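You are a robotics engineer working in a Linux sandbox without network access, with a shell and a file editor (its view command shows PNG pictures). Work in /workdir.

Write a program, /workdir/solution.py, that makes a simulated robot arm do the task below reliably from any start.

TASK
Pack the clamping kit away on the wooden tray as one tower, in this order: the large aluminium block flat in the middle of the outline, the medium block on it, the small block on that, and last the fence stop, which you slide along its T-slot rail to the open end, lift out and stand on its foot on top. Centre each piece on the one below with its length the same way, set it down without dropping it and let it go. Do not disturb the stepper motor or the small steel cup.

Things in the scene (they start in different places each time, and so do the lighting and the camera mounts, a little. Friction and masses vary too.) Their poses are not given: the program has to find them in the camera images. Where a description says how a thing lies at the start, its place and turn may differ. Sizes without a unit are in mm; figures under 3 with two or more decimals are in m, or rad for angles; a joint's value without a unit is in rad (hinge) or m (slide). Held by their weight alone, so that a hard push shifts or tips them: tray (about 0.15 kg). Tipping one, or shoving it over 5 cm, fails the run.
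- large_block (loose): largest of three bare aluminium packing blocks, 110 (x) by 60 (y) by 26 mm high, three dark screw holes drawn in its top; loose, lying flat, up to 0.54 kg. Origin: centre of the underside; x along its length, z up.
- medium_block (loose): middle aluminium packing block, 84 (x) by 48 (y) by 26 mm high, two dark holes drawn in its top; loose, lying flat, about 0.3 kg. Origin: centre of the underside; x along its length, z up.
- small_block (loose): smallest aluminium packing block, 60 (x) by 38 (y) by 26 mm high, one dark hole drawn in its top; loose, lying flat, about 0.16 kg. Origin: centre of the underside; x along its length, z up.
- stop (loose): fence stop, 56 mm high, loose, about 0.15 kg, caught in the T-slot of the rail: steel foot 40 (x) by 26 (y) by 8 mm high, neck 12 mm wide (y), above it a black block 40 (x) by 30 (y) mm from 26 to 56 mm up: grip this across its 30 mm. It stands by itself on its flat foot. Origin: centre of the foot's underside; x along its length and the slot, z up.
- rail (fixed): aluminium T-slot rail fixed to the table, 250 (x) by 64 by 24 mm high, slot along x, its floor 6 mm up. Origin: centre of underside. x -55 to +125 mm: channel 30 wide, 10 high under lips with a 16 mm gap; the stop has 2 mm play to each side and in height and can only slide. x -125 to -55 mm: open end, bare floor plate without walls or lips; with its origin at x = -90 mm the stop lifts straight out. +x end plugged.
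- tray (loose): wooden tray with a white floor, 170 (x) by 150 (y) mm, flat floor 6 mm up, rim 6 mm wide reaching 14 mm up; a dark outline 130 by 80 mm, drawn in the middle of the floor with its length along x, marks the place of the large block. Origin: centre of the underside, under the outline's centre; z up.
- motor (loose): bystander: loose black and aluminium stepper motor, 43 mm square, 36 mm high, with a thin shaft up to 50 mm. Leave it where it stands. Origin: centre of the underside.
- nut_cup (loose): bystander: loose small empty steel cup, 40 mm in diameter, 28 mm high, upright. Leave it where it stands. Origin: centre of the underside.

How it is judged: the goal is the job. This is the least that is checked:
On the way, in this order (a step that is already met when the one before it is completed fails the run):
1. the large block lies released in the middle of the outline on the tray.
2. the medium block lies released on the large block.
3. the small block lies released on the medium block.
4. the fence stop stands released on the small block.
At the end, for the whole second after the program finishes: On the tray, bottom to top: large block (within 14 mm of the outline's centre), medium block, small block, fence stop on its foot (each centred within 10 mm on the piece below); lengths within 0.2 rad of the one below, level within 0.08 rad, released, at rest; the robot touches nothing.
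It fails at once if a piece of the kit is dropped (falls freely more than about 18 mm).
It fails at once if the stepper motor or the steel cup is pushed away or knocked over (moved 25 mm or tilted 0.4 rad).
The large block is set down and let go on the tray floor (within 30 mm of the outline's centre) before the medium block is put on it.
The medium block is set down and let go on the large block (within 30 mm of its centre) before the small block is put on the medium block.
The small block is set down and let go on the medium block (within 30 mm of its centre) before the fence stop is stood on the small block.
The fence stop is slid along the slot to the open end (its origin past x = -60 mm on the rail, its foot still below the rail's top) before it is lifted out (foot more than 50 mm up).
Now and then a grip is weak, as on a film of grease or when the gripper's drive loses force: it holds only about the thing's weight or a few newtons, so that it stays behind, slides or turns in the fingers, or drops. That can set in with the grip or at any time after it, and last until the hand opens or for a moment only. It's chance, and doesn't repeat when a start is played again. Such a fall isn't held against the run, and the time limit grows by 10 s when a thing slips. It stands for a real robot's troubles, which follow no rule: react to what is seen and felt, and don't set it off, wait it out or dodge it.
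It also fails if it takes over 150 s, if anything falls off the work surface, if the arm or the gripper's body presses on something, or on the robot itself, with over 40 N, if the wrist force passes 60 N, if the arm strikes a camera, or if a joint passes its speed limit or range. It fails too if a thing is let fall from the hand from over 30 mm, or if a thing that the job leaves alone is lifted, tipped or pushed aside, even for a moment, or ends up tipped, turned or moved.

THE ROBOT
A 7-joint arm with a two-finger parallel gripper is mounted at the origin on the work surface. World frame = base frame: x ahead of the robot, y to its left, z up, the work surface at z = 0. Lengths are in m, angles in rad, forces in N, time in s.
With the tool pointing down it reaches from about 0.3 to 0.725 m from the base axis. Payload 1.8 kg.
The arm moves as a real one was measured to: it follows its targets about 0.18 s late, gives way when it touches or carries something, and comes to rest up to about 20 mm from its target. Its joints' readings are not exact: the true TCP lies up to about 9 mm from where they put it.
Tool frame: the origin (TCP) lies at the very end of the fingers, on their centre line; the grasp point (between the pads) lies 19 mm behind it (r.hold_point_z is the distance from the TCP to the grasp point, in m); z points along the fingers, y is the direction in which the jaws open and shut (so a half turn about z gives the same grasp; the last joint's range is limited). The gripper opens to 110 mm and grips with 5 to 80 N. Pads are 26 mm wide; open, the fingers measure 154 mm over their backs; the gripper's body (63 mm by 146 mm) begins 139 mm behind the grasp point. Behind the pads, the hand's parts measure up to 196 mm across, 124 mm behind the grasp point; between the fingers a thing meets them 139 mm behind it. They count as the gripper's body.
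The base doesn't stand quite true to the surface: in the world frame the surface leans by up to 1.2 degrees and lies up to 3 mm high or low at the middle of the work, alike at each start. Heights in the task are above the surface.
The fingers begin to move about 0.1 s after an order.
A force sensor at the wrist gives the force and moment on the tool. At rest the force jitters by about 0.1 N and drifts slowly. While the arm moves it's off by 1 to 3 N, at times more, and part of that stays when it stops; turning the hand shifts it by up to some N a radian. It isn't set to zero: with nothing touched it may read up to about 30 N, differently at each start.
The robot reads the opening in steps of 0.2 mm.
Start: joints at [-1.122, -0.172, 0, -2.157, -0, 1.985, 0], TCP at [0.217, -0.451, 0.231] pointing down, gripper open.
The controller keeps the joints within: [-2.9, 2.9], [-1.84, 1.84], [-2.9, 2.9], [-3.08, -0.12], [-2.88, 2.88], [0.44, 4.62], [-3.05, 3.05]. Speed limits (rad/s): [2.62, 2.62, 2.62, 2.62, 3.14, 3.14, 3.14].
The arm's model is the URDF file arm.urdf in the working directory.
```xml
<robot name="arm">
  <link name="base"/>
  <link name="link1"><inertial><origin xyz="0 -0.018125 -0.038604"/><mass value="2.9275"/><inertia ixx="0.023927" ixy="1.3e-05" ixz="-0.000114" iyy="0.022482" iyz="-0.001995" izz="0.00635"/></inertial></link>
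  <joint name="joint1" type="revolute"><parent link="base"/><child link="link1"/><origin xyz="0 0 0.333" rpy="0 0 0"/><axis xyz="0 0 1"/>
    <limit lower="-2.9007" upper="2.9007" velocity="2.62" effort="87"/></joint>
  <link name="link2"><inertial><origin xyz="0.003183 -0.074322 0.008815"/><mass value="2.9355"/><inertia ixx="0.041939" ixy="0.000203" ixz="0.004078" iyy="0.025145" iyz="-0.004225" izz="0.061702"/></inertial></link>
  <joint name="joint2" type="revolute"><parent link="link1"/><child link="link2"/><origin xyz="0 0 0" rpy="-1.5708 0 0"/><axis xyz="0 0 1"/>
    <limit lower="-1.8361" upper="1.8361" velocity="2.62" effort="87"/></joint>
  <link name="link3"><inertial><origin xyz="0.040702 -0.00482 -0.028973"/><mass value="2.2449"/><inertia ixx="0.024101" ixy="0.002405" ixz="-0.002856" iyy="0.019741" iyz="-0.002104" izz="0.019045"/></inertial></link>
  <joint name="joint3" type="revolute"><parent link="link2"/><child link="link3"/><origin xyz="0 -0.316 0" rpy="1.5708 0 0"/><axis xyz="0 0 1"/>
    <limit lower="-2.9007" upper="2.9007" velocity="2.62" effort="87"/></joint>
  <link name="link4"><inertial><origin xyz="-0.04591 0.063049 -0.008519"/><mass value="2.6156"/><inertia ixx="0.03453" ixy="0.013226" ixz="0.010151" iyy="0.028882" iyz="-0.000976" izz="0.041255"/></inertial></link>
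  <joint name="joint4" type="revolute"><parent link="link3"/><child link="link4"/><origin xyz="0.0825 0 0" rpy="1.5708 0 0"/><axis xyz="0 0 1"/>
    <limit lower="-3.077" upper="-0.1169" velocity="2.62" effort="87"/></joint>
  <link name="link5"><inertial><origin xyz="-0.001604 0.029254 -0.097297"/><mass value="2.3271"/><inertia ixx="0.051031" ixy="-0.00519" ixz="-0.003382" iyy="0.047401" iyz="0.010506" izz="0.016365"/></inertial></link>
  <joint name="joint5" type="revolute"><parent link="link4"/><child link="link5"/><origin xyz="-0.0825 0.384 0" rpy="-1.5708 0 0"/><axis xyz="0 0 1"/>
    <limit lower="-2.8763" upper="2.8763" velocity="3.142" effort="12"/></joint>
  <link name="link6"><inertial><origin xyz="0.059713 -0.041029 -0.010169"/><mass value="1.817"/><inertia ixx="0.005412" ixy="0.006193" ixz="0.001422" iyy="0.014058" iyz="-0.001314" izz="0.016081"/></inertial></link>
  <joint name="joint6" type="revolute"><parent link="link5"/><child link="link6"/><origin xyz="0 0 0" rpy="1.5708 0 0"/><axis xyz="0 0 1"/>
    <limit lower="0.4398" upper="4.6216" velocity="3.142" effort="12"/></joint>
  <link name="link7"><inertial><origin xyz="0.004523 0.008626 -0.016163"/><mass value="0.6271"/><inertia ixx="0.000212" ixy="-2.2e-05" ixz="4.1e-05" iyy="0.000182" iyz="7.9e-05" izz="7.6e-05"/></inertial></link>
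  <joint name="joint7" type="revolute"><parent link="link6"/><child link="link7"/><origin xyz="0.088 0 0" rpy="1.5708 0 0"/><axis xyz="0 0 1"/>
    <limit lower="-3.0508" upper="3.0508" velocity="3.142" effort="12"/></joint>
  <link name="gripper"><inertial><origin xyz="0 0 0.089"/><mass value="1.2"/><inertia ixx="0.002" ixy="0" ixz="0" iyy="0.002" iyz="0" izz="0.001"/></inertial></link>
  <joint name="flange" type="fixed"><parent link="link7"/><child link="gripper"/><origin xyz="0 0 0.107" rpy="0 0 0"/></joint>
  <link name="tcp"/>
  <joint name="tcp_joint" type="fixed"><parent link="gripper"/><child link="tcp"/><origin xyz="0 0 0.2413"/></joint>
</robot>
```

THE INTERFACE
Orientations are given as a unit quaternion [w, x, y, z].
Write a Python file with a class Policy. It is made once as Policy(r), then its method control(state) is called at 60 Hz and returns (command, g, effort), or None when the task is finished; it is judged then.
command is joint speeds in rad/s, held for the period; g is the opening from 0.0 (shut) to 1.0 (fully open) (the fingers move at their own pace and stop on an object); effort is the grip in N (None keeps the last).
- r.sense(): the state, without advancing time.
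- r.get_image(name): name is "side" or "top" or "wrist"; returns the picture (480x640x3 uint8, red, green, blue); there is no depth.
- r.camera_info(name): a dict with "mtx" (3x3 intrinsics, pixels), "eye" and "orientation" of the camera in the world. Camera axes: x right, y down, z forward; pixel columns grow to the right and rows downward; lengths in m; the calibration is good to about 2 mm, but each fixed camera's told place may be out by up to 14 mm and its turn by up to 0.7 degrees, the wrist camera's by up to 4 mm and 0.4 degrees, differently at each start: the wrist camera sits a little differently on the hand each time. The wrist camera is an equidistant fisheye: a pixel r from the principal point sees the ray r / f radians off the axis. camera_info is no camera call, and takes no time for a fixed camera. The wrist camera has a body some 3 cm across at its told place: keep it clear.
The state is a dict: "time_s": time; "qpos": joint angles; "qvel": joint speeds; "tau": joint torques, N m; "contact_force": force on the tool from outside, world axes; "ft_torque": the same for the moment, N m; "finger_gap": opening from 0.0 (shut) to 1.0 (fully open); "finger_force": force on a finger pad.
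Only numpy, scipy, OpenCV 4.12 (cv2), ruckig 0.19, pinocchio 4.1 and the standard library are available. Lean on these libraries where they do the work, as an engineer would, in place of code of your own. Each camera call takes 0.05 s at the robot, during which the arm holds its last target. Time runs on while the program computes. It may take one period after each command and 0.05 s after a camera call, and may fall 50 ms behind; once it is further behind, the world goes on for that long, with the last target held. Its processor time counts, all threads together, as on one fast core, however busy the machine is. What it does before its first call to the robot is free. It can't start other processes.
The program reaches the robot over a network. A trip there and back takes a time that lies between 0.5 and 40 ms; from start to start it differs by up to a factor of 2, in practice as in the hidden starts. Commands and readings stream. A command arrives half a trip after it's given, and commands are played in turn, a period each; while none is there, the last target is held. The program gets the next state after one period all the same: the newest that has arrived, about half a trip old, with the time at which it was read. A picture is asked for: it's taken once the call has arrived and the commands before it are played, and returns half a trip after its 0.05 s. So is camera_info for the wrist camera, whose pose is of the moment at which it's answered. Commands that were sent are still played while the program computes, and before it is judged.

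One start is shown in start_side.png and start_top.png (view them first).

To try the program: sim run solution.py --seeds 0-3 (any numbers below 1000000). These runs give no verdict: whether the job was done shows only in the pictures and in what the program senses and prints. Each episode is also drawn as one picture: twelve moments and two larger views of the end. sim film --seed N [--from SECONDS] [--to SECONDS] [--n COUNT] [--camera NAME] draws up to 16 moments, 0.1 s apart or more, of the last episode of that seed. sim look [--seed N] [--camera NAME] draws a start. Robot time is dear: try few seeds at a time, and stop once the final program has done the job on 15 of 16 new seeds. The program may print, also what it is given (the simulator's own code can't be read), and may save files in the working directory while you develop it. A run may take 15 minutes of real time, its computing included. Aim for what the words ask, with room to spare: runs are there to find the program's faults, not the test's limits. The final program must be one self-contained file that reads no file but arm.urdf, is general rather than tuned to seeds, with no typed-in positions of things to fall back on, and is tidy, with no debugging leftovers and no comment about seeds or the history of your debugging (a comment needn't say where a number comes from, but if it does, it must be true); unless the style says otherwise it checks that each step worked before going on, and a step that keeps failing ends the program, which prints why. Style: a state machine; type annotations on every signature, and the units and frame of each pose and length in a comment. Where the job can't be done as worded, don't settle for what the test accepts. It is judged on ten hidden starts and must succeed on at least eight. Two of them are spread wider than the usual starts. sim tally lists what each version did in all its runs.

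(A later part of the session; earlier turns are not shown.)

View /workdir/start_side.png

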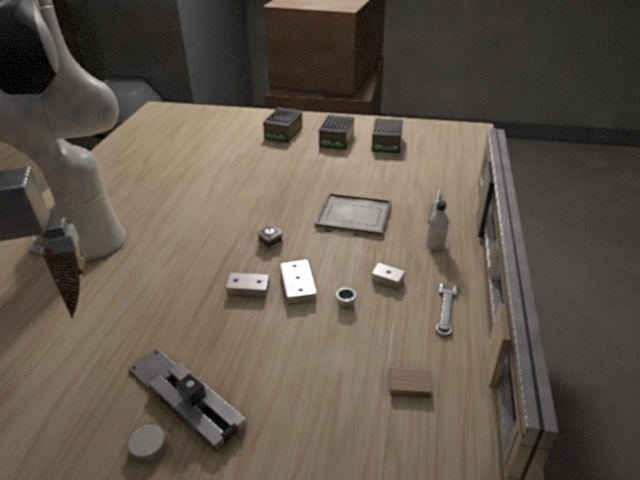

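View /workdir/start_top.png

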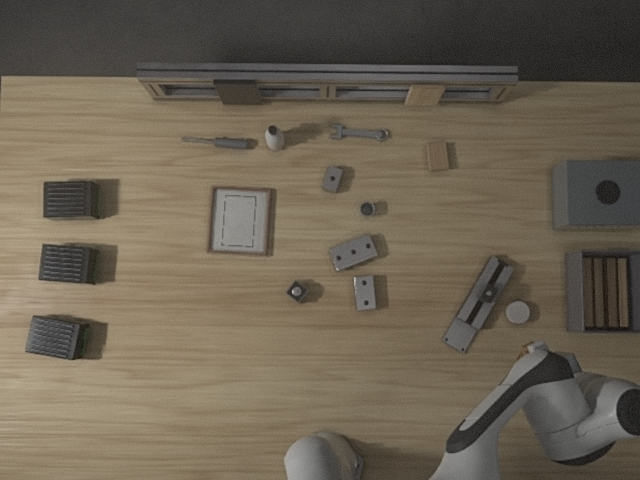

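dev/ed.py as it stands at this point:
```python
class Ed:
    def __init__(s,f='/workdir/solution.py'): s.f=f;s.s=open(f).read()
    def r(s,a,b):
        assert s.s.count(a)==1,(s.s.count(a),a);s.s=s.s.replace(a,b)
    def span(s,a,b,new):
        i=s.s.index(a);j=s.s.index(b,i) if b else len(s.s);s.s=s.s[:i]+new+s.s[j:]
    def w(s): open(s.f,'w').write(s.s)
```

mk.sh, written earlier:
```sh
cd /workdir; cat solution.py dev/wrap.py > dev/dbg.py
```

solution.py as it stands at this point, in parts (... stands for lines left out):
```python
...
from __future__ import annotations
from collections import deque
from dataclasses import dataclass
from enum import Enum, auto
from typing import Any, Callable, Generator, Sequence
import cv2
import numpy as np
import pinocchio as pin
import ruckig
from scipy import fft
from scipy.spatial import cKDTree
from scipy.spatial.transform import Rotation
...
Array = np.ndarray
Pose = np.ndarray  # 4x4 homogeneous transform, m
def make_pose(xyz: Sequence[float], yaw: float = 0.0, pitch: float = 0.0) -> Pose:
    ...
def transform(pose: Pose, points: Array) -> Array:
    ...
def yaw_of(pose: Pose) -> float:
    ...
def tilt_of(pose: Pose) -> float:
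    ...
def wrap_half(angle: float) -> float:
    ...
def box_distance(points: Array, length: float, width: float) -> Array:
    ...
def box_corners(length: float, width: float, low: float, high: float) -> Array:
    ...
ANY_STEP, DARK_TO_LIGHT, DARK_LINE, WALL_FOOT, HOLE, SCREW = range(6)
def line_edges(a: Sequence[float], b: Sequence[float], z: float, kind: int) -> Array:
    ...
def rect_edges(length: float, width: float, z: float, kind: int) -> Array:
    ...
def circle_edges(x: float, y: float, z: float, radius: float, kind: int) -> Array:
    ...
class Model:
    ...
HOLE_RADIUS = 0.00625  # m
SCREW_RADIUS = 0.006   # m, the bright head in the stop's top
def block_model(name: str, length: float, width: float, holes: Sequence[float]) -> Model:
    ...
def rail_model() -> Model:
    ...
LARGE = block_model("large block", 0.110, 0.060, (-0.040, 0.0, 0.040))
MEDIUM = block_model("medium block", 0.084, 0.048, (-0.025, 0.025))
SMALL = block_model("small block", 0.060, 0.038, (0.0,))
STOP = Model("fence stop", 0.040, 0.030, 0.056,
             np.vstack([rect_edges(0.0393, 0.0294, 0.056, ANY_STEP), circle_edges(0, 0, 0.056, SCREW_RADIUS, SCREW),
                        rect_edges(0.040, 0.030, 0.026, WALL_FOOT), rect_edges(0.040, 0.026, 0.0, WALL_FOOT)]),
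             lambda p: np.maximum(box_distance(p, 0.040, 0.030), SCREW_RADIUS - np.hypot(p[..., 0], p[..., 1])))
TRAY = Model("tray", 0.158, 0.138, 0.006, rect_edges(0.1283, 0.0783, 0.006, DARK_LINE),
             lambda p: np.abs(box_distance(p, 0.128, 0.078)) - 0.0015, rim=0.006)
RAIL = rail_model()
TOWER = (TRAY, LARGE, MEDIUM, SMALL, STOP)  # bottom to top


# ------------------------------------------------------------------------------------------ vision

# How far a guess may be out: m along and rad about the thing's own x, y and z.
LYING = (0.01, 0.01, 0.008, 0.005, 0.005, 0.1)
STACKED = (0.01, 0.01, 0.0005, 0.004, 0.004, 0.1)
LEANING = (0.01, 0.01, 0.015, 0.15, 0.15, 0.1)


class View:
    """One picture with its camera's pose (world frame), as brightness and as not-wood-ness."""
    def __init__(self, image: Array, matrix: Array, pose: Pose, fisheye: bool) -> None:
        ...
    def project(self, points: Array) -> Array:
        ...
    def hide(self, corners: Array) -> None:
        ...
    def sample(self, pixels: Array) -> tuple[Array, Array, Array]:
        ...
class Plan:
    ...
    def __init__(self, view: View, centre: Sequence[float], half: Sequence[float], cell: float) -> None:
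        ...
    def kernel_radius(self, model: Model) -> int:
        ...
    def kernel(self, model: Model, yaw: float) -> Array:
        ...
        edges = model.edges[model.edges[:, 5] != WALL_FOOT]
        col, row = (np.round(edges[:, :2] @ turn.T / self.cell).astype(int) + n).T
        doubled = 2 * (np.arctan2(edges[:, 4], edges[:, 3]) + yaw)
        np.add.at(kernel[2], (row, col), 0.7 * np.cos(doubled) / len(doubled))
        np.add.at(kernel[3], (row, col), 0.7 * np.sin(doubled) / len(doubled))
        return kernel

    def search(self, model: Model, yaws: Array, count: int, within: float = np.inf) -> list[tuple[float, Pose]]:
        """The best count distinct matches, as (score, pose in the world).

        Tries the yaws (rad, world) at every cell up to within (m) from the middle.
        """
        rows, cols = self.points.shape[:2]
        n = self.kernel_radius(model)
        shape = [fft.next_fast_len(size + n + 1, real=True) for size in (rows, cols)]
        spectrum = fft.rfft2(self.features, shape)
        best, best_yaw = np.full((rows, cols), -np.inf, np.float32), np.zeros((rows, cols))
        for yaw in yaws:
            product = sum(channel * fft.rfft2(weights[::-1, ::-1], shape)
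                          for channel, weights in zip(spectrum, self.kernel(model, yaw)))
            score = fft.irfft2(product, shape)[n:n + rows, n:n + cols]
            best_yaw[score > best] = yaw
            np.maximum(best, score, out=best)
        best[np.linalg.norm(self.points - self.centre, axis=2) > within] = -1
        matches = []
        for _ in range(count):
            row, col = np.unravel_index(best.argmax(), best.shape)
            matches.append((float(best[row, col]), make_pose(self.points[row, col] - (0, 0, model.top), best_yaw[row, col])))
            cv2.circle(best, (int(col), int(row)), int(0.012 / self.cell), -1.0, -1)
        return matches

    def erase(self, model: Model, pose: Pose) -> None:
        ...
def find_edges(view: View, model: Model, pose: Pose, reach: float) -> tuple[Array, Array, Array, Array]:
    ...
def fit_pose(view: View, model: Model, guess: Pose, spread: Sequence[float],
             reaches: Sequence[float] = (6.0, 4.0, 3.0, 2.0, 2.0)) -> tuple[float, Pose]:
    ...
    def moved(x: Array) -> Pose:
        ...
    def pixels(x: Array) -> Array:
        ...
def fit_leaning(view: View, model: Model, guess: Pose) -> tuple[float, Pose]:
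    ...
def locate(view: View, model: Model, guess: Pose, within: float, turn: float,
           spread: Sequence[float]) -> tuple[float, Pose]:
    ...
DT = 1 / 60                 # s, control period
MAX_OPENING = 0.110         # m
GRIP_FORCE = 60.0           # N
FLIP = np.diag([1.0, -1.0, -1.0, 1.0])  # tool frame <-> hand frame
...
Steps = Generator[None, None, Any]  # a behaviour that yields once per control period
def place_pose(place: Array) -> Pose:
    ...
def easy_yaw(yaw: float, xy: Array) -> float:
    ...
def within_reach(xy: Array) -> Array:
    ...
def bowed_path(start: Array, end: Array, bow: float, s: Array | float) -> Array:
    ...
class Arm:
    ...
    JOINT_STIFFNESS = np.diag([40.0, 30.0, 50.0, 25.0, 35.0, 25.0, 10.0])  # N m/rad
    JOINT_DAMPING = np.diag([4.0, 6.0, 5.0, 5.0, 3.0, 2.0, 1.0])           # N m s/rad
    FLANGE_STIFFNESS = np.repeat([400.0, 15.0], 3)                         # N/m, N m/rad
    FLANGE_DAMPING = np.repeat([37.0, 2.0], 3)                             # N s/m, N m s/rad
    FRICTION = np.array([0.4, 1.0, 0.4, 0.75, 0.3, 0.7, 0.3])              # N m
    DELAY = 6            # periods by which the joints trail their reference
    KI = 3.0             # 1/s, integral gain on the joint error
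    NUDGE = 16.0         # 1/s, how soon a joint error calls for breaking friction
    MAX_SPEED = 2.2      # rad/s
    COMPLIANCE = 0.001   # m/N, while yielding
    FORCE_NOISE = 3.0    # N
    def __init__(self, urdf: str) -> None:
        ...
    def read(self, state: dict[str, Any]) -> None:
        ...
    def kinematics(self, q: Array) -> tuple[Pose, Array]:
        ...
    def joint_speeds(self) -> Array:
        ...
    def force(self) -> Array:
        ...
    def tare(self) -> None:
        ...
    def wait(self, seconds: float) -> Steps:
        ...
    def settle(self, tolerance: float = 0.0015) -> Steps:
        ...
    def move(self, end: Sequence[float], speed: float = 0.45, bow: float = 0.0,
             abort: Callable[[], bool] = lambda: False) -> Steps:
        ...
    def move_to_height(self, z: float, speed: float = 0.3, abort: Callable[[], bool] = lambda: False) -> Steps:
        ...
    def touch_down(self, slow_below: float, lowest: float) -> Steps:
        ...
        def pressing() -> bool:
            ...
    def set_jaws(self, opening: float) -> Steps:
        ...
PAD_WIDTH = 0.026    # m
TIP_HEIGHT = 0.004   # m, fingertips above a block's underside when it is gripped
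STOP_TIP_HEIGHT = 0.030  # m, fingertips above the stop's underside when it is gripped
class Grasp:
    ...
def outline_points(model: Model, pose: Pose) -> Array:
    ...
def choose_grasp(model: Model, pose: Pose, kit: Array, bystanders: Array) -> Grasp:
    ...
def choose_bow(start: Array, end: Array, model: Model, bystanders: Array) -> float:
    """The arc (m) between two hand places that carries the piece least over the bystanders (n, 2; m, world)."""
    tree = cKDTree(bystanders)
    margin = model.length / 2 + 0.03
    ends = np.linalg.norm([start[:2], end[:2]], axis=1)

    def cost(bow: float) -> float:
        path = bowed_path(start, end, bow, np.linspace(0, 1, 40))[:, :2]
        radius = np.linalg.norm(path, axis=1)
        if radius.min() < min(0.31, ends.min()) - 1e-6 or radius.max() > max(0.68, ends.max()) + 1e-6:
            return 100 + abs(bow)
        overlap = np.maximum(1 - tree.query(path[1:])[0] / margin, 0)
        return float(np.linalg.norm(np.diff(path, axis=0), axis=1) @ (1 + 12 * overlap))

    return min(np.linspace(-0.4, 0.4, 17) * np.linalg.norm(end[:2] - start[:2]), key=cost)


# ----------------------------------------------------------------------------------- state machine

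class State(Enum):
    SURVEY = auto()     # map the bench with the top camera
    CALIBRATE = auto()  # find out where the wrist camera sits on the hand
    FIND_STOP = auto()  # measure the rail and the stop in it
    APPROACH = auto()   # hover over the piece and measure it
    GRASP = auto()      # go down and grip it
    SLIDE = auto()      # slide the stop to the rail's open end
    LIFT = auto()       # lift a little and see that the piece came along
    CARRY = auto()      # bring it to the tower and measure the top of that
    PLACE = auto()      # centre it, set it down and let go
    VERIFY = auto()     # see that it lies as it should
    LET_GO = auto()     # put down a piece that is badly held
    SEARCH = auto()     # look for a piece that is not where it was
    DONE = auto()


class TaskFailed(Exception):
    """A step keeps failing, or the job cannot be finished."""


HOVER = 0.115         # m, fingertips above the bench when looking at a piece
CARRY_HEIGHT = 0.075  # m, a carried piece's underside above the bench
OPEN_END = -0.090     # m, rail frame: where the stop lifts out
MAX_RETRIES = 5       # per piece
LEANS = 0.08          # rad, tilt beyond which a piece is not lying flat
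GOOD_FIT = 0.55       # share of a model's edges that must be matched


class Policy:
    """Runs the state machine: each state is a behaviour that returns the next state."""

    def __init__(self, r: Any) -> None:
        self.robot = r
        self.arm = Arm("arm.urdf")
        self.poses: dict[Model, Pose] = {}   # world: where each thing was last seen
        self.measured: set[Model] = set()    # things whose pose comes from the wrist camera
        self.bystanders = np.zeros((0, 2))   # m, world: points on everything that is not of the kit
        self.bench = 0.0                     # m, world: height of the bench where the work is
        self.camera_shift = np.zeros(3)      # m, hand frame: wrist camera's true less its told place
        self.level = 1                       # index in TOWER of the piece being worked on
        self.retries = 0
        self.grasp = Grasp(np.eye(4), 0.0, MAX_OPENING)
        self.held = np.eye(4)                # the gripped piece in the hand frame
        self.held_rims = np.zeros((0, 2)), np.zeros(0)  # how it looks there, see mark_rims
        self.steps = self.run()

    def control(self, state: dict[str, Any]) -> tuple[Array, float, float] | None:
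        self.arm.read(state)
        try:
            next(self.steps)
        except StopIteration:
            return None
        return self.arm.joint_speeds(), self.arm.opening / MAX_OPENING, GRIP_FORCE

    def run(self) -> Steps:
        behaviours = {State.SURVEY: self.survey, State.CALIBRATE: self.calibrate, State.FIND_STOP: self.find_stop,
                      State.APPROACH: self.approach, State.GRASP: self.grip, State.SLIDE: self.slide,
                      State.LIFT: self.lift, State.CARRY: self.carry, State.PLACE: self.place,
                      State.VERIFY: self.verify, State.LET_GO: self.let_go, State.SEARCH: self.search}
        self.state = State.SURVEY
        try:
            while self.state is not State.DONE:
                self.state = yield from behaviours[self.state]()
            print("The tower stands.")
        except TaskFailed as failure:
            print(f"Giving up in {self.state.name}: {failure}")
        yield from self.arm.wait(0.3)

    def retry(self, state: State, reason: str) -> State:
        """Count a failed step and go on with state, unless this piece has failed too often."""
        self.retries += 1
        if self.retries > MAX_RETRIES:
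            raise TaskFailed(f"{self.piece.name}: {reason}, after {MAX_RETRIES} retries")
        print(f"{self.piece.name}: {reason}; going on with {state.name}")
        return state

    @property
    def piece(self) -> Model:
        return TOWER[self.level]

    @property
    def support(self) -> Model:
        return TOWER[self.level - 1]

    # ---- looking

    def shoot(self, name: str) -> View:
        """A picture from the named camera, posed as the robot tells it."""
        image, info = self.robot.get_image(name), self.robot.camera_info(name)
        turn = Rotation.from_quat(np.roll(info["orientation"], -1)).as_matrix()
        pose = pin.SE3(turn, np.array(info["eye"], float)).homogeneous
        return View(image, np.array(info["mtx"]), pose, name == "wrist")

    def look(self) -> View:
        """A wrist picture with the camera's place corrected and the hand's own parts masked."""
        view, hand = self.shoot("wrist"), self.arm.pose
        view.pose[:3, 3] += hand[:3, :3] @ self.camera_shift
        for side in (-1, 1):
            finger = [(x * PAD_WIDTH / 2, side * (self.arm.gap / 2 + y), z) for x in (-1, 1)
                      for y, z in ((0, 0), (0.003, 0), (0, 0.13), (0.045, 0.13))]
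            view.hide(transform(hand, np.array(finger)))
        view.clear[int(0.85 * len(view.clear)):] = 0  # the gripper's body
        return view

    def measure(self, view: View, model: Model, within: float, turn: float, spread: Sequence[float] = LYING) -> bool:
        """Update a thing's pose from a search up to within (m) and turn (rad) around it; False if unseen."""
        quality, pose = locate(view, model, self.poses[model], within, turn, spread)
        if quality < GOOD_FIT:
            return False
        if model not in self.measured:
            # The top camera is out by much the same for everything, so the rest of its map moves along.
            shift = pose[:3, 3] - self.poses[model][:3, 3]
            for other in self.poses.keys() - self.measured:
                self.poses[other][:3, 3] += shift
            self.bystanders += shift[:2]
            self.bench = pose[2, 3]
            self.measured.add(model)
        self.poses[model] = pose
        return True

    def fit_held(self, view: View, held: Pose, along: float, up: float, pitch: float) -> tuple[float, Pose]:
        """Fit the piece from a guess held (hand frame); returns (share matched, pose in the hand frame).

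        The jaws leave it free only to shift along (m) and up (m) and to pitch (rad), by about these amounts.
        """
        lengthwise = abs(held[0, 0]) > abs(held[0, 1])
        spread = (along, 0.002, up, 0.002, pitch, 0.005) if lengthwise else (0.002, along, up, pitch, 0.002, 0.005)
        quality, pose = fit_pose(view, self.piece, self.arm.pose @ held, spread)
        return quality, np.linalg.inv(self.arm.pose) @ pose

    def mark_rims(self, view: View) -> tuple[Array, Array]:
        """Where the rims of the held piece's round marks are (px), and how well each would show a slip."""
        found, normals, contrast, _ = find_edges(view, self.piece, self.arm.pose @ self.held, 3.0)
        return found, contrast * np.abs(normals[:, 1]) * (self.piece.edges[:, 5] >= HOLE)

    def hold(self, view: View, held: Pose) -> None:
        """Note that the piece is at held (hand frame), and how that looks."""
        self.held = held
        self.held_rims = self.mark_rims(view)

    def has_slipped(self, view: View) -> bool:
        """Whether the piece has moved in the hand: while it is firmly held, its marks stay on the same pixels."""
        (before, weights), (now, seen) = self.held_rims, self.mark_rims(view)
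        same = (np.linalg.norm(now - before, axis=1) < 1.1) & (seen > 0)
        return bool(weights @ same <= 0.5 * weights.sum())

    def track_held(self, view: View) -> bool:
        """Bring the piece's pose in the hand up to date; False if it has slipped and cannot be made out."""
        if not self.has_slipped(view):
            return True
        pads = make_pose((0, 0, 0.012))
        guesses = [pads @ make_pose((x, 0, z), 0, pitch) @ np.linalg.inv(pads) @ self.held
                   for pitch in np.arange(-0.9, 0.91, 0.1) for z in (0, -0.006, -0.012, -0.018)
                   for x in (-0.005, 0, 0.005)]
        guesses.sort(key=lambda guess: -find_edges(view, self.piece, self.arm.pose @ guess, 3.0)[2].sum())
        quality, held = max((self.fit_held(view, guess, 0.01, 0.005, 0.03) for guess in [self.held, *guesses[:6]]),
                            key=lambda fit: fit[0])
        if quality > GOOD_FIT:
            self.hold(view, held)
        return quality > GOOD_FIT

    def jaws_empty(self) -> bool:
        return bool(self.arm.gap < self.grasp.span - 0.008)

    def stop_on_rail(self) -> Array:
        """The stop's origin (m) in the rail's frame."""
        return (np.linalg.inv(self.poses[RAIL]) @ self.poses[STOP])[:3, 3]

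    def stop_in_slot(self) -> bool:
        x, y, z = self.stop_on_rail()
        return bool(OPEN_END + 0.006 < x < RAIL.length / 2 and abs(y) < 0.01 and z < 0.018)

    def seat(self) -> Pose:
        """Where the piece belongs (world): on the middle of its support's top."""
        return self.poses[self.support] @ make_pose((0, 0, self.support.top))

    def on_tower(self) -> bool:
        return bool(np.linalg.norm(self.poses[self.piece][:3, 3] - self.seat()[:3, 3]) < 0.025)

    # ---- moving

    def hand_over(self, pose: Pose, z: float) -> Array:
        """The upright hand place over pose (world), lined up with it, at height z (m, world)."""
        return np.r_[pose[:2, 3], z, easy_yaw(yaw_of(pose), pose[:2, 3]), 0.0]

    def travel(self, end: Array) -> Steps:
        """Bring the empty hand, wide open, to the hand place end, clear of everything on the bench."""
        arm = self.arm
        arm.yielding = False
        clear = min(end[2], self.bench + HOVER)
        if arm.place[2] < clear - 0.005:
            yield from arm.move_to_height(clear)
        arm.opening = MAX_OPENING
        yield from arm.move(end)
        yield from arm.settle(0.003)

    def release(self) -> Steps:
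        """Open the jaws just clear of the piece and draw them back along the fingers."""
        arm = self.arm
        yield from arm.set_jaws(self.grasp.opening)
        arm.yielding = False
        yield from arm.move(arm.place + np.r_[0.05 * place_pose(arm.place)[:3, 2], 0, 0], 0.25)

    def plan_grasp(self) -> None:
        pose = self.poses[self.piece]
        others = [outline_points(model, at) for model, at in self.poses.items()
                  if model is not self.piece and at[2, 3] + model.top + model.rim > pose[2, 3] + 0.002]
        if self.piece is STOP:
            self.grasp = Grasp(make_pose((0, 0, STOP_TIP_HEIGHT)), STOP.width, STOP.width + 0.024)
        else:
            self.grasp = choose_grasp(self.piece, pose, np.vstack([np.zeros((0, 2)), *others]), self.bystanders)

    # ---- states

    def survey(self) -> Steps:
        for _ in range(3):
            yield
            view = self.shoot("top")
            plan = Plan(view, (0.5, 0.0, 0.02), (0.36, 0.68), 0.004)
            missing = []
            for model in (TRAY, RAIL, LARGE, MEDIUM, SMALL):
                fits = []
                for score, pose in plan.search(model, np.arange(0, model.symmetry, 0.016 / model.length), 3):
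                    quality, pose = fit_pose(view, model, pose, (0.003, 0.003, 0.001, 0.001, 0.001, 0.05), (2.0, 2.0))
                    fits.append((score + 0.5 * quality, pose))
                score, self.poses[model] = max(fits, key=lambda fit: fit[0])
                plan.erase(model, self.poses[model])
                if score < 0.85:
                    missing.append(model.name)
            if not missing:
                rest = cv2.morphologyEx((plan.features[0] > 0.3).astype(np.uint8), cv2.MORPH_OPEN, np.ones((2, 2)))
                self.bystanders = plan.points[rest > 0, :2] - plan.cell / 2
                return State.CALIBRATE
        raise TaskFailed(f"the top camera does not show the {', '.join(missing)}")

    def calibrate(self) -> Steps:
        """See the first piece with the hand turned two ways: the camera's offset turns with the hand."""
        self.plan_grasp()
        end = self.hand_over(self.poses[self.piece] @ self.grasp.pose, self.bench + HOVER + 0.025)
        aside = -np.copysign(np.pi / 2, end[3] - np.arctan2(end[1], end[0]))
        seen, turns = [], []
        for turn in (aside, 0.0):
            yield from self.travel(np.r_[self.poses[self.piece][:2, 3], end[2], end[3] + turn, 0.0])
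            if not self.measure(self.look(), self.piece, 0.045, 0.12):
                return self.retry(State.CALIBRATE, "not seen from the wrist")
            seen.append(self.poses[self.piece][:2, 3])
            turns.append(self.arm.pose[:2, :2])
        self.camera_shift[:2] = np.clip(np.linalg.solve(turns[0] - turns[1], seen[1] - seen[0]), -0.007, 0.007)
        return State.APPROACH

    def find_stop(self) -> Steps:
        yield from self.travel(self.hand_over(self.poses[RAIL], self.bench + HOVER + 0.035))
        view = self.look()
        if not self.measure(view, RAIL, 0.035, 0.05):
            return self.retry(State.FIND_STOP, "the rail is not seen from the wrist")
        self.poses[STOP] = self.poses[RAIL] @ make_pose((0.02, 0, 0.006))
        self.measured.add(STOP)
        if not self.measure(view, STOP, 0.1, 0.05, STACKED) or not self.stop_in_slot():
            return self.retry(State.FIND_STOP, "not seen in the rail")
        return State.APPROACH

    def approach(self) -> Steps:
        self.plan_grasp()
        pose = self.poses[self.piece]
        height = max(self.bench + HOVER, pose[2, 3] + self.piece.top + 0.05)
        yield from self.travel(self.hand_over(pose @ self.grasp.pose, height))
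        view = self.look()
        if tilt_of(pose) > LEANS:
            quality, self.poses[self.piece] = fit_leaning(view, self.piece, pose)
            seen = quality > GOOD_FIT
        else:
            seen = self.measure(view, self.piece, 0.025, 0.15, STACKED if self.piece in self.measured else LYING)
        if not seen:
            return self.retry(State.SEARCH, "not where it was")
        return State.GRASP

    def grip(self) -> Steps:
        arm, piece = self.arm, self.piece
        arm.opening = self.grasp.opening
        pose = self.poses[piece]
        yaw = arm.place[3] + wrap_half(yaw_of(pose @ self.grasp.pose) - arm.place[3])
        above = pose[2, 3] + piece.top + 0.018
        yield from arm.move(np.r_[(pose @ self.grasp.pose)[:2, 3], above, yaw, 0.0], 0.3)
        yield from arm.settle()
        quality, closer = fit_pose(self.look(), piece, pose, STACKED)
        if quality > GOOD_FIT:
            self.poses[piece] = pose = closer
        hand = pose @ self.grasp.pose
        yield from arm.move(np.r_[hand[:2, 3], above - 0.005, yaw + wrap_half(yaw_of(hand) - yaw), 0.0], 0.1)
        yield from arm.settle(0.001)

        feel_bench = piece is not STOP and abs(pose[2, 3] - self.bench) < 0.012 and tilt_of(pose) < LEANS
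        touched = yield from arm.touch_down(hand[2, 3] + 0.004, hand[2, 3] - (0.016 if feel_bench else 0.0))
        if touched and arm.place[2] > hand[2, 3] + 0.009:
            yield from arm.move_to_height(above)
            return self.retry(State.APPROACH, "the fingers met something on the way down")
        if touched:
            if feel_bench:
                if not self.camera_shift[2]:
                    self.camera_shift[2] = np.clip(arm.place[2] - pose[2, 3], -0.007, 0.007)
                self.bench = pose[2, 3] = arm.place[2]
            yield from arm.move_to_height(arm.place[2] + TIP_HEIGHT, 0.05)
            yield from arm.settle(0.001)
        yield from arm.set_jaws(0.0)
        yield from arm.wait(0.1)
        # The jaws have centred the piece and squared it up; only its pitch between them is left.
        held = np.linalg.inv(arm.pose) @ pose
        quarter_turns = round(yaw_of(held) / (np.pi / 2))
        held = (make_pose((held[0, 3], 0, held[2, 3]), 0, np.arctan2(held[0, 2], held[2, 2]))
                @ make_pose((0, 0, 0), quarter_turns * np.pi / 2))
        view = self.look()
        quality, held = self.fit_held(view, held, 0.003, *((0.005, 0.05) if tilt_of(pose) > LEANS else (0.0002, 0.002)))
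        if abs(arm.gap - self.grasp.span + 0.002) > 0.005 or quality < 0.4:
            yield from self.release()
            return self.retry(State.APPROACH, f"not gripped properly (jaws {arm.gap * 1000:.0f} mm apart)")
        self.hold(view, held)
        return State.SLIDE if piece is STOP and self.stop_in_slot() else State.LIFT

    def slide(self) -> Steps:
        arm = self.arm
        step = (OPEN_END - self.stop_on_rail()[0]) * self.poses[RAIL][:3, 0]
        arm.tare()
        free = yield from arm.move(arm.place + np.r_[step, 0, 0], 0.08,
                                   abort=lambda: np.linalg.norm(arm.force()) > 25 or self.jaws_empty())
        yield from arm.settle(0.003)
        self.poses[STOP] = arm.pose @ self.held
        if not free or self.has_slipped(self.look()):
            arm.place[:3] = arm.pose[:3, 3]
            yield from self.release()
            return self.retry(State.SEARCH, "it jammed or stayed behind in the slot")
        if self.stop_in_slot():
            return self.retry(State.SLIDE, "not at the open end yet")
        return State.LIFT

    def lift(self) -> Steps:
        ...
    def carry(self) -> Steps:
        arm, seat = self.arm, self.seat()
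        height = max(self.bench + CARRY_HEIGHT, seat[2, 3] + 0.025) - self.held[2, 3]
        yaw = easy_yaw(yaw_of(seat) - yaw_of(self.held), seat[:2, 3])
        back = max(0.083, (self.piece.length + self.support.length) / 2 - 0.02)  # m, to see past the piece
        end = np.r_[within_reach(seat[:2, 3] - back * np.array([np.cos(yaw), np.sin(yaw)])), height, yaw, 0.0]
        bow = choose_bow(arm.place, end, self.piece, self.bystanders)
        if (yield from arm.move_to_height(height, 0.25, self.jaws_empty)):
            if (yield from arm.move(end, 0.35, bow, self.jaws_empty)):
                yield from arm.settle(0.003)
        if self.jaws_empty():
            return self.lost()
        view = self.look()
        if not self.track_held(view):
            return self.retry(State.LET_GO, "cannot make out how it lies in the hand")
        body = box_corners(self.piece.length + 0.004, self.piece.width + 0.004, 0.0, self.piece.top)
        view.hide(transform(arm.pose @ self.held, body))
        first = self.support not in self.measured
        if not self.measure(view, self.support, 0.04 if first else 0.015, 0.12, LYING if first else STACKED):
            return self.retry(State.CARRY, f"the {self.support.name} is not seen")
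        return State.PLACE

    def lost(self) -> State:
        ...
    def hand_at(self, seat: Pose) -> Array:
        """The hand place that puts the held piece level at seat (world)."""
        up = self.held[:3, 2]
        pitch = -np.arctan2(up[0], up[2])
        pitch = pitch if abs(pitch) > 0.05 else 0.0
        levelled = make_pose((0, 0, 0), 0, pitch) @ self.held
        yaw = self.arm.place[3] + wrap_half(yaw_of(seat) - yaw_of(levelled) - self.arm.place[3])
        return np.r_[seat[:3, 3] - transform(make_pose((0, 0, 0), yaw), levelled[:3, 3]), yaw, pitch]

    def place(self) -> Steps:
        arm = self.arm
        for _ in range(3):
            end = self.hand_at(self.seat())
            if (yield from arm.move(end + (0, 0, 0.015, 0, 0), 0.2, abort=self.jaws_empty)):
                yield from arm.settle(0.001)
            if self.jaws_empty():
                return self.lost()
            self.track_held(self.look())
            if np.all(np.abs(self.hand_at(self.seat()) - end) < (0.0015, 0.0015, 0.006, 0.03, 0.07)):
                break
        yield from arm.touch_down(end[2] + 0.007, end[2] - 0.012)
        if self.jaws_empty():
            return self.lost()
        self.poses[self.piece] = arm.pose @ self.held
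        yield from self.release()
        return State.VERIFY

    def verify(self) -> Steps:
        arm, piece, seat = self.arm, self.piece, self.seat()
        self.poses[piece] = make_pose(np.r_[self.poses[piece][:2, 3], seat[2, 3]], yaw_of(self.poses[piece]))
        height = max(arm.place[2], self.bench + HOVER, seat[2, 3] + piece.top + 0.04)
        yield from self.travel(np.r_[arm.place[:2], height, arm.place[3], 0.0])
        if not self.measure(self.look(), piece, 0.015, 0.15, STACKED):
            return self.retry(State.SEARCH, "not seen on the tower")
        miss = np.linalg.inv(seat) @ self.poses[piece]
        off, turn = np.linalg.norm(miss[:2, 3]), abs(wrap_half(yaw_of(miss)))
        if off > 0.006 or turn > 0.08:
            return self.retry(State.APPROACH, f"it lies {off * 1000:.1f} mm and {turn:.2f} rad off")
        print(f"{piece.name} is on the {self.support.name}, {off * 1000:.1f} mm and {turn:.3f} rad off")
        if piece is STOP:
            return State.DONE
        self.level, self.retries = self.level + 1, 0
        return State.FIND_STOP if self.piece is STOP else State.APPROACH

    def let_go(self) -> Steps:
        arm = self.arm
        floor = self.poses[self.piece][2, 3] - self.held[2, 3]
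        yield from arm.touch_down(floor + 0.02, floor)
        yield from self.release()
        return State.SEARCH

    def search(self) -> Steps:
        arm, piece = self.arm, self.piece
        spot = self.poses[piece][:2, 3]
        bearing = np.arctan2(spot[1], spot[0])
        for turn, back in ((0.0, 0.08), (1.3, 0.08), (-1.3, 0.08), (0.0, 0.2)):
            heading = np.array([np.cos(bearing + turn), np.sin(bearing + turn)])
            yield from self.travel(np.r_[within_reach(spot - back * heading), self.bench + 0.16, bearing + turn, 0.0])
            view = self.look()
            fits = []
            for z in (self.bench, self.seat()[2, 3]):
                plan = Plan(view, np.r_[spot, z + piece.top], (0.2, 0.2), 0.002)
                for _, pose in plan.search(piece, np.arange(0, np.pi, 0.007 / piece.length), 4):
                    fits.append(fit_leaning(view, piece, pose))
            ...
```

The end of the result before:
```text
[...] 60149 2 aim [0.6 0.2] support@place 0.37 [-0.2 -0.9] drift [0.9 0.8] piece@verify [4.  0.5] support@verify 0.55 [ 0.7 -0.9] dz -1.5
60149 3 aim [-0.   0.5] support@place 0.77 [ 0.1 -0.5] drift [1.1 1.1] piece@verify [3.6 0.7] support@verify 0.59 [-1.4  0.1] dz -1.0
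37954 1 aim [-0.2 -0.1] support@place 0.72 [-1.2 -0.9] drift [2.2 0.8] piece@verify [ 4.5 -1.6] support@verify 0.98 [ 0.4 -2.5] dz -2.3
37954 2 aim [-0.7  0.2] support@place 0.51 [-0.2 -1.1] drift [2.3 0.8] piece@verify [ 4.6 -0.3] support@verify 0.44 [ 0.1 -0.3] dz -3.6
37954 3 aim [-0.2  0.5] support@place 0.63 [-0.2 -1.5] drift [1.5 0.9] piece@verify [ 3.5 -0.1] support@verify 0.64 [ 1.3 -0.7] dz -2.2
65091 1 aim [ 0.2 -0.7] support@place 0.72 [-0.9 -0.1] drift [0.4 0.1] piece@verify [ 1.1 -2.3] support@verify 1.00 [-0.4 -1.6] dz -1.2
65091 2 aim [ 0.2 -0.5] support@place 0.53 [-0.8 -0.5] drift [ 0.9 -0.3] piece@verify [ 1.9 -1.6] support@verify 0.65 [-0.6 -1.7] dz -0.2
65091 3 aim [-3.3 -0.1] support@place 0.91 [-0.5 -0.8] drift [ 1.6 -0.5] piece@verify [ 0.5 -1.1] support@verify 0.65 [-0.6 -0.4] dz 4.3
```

```bash
cd /workdir; python3 - <<'E'
import sys;sys.path.insert(0,'dev')
from ed import Ed
e=Ed()
e.span("    def measure(self","    def fit_held",'''    def measure(self, view: View, model: Model, within: float, turn: float) -> bool:
        """Update a thing's pose from a search up to within (m) and turn (rad) around it; False if unseen."""
        pose = self.poses[model]
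        if model in self.measured:
            quality, found = locate(view, model, pose, within, turn, STACKED)
        else:
            quality, found = 0.0, pose
            for z in self.bench + np.array([0.0, 0.009, -0.009]):  # the bench's height there is not known yet
                if quality < 0.85:
                    match = locate(view, model, make_pose(np.r_[pose[:2, 3], z], yaw_of(pose)), within, turn, LYING)
                    quality, found = max(match, (quality, found), key=lambda fit: fit[0])
        if quality < (0.75 if model is TRAY else GOOD_FIT):
            return False
        if model not in self.measured:
            # The top camera is out by much the same for everything, so the rest of its map moves along.
            shift = found[:2, 3] - pose[:2, 3]
            for other in self.poses.keys() - self.measured:
                self.poses[other][:2, 3] += shift
            self.bystanders += shift
            self.measured.add(model)
        self.poses[model] = found
        return True

''')
e.r("LYING = (0.01, 0.01, 0.008,","LYING = (0.01, 0.01, 0.003,")
e.r("""                    quality, pose = fit_pose(view, model, pose, (0.003""","""                    eye, face = view.pose[:3, 3], pose[:3, 3] + (0, 0, model.top)
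                    face = eye + (face - eye) * (eye[2] - model.top) / (eye[2] - face[2])  # down onto the bench
                    pose = make_pose((face[0], face[1], 0.0), yaw_of(pose))
                    quality, pose = fit_pose(view, model, pose, (0.003""")
e.r("""            turns.append(self.arm.pose[:2, :2])
""","""            turns.append(self.arm.pose[:2, :2])
            self.bench = self.poses[self.piece][2, 3]
""")
e.r("0.1, 0.05, STACKED) or not self.stop_in_slot():","0.125, 0.05) or abs(self.stop_on_rail()[1]) > 0.01:")
e.r("make_pose((0.02, 0, 0.006))","make_pose((0, 0, RAIL_FLOOR))")
e.r("OPEN_END = -0.090 ","RAIL_FLOOR = 0.006    # m, rail frame: what the stop stands on\nOPEN_END = -0.090 ")
e.r("0.025, 0.15, STACKED if self.piece in self.measured else LYING)","0.025, 0.15)")
e.r("""        first = self.support not in self.measured
        if not self.measure(view, self.support, 0.04 if first else 0.015, 0.12, LYING if first else STACKED):""","""        if not self.measure(view, self.support, 0.015 if self.support in self.measured else 0.04, 0.12):""")
e.r("piece, 0.015, 0.15, STACKED)","piece, 0.015, 0.15)")
e.r('''            return self.retry(State.SEARCH, "it jammed or stayed''','''            return self.retry(State.FIND_STOP, "it jammed or stayed''')
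e.span("        feel_bench = piece","        yield from arm.set_jaws(0.0)","""        # Beside a block that lies flat on the bench, the fingertips feel for the bench and back off.
        feel = piece is not STOP and abs(pose[2, 3] - self.bench) < 0.012 and tilt_of(pose) < LEANS
        if (yield from arm.touch_down(hand[2, 3] + 0.004, hand[2, 3] - (0.016 if feel else 0.0))):
            early = arm.place[2] - pose[2, 3]
            if early > self.grasp.pose[2, 3] + 0.01:
                yield from arm.move_to_height(above)
                return self.retry(State.APPROACH, "the fingers met something on the way down")
            if feel and early < 0.007:
                pose[2, 3] += early
                if self.retries == 0:
                    self.bench = pose[2, 3]
                    self.camera_shift[2] += early if piece is LARGE else 0.0
            yield from arm.move_to_height(arm.place[2] + TIP_HEIGHT, 0.05)
            yield from arm.settle(0.001)
""")
e.r("""        return np.r_[seat[:3, 3] - transform(""","""        return np.r_[seat[:3, 3] - self.drift - transform(""")
e.r("""        self.level = 1 ""","""        self.drift = np.zeros(3)             # m, world: where pieces have come to lie, less where they were aimed
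        self.level = 1 """)
e.r("""        yield from arm.touch_down(end[2] + 0.007, end[2] - 0.012)
        if self.jaws_empty():
            return self.lost()
""","""        landed = yield from arm.touch_down(end[2] + 0.007, end[2] - 0.035)
        if self.jaws_empty():
            return self.lost()
        if not landed:
            return self.retry(State.CARRY, f"the {self.support.name} is not felt under it")
""")
e.r("""        self.poses[piece] = make_pose(np.r_[self.poses[piece][:2, 3], seat[2, 3]], yaw_of(self.poses[piece]))
""","""        left = self.poses[piece]
        z = np.clip(left[2, 3], seat[2, 3] - 0.004, seat[2, 3] + 0.004)
        self.poses[piece] = make_pose(np.r_[left[:2, 3], z], yaw_of(left))
""")
e.r("""        if off > 0.006 or turn > 0.08:""","""        if off < 0.008:
            self.drift[:2] += 0.7 * (self.poses[piece] - seat)[:2, 3]
        if off > 0.0065 or turn > 0.08:""")
e.span("    def on_tower","    # ---- moving","")
e.span("    def plan_grasp","    # ---- states",'''    def kit_around(self, z: float) -> Array:
        """Points (n, 2; m, world) around the kit, the present piece aside, that reaches above z (m, world)."""
        return np.vstack([np.zeros((0, 2))] + [outline_points(model, pose) for model, pose in self.poses.items()
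                                               if model is not self.piece and pose[2, 3] + model.top + model.rim > z])

    def plan_grasp(self) -> None:
        pose = self.poses[self.piece]
        if self.piece is STOP:
            self.grasp = Grasp(make_pose((0, 0, STOP_TIP_HEIGHT)), STOP.width, STOP.width + 0.024)
        else:
            self.grasp = choose_grasp(self.piece, pose, self.kit_around(pose[2, 3] + TIP_HEIGHT), self.bystanders)

    def free_spot(self) -> Array:
        """The nearest place (m, world) where the bench is clear for the piece and the fingers."""
        here = self.arm.place[:2]
        spots = np.array([within_reach(here + (x, y)) for x in np.arange(-0.3, 0.3, 0.02) for y in np.arange(-0.3, 0.3, 0.02)])
        room = cKDTree(np.vstack([self.kit_around(-np.inf), self.bystanders])).query(spots)[0]
        awkward = np.maximum(np.abs(np.linalg.norm(spots, axis=1) - 0.5) - 0.13, 0)
        cost = np.linalg.norm(spots - here, axis=1) + 3 * awkward + 20 * np.maximum(0.095 - room, 0)
        return spots[cost.argmin()]

''')
e.span("    def let_go","    def search",'''    def let_go(self) -> Steps:
        """Lower a badly held piece: back where it came from if it has barely left, else on a clear spot."""
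        arm = self.arm
        floor = self.poses[self.piece][2, 3] - self.held[2, 3]  # m, world: the hand's height when it was gripped
        if np.linalg.norm((arm.pose @ self.held - self.poses[self.piece])[:3, 3]) > 0.03:
            yield from arm.move(np.r_[self.free_spot(), arm.place[2:]], 0.2, abort=self.jaws_empty)
            if self.jaws_empty():
                return self.lost()
            floor = self.bench - 0.015
        yield from arm.touch_down(floor + 0.04, floor)
        self.poses[self.piece][:2, 3] = (arm.pose @ self.held)[:2, 3]
        yield from self.release()
        return State.SEARCH

''')
e.w()
E
cat > dev/inject.py <<'E'


_Q=Policy
class Policy(_Q):
    done=None
    def control(s,st):
        o=super().control(st)
        if o is None: return o
        if s.done is None: s.done={};s.t0=0;s.until=-1
        if s.state.name!=getattr(s,'ps',None): s.ps=s.state.name;s.t0=s.t
        w=PLAN.get(s.level)
        if w and s.level not in s.done and s.ps==w[0] and s.t-s.t0>w[1]:
            s.done[s.level]=1;s.until=s.t+.25;s.note('INJECT',s.arm.place)
        if s.t<s.until: return o[0],(s.grasp.span+.012)/.11,o[2]
        return o
E
sh dev/mk.sh; sim run dev/dbg.py --seeds 18,20 | grep -v drawn
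(cat dev/dbg.py dev/inject.py; echo "PLAN={1:('CARRY',1.3),2:('PLACE',.4),4:('CARRY',2.)}") > dev/inj.py; sim run dev/inj.py --seeds 2
```

```text
seed 18: ran (68.45 s, 2.38 s of it while the program computed)
  peaks (forces smoothed over 0.04 s; joint_speed as a share of its limit): {'wrist_N': 9.46, 'joint_speed': 0.59}
  printed:
    id 48038
    large block is on the tray, 3.8 mm and 0.004 rad off
    medium block is on the large block, 1.1 mm and 0.013 rad off
    small block is on the medium block, 1.6 mm and 0.016 rad off
    fence stop is on the small block, 1.6 mm and 0.007 rad off
    The tower stands.
seed 20: ran (71.28 s, 2.83 s of it while the program computed)
  peaks (forces smoothed over 0.04 s; joint_speed as a share of its limit): {'wrist_N': 8.04, 'joint_speed': 0.49}
  printed:
    id 57772
    large block is on the tray, 2.2 mm and 0.006 rad off
    medium block is on the large block, 1.1 mm and 0.006 rad off
    small block is on the medium block, 0.7 mm and 0.008 rad off
    fence stop is on the small block, 0.5 mm and 0.007 rad off
    The tower stands.
2 run
seed 2: ran (110.91 s, 3.88 s of it while the program computed)
  peaks (forces smoothed over 0.04 s; joint_speed as a share of its limit): {'wrist_N': 9.33, 'joint_speed': 0.53}
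  printed:
    id 38417
    t=14.5 large block: it slipped out of the fingers; going on with SEARCH
    large block is on the tray, 2.4 mm and 0.004 rad off
    t=41.7 medium block: it slipped out of the fingers; going on with SEARCH
    medium block is on the large block, 1.3 mm and 0.003 rad off
    small block is on the medium block, 0.5 mm and 0.043 rad off
    t=82.6 fence stop: it slipped out of the fingers; going on with SEARCH
    t=85.3 fence stop: not where it was; going on with SEARCH
    t=93.2 fence stop: not gripped properly (jaws 54 mm apart); going on with APPROACH
    t=98.4 fence stop: not gripped properly (jaws 54 mm apart); going on with APPROACH
    t=103.4 fence stop: not gripped properly (jaws 54 mm apart); going on with APPROACH
    t=108.8 Giving up in GRASP: fence stop: not gripped properly (jaws 54 mm apart), after 5 retries
seed 2 drawn, picture: /workdir/pics/film_14_2.png
1 run
```

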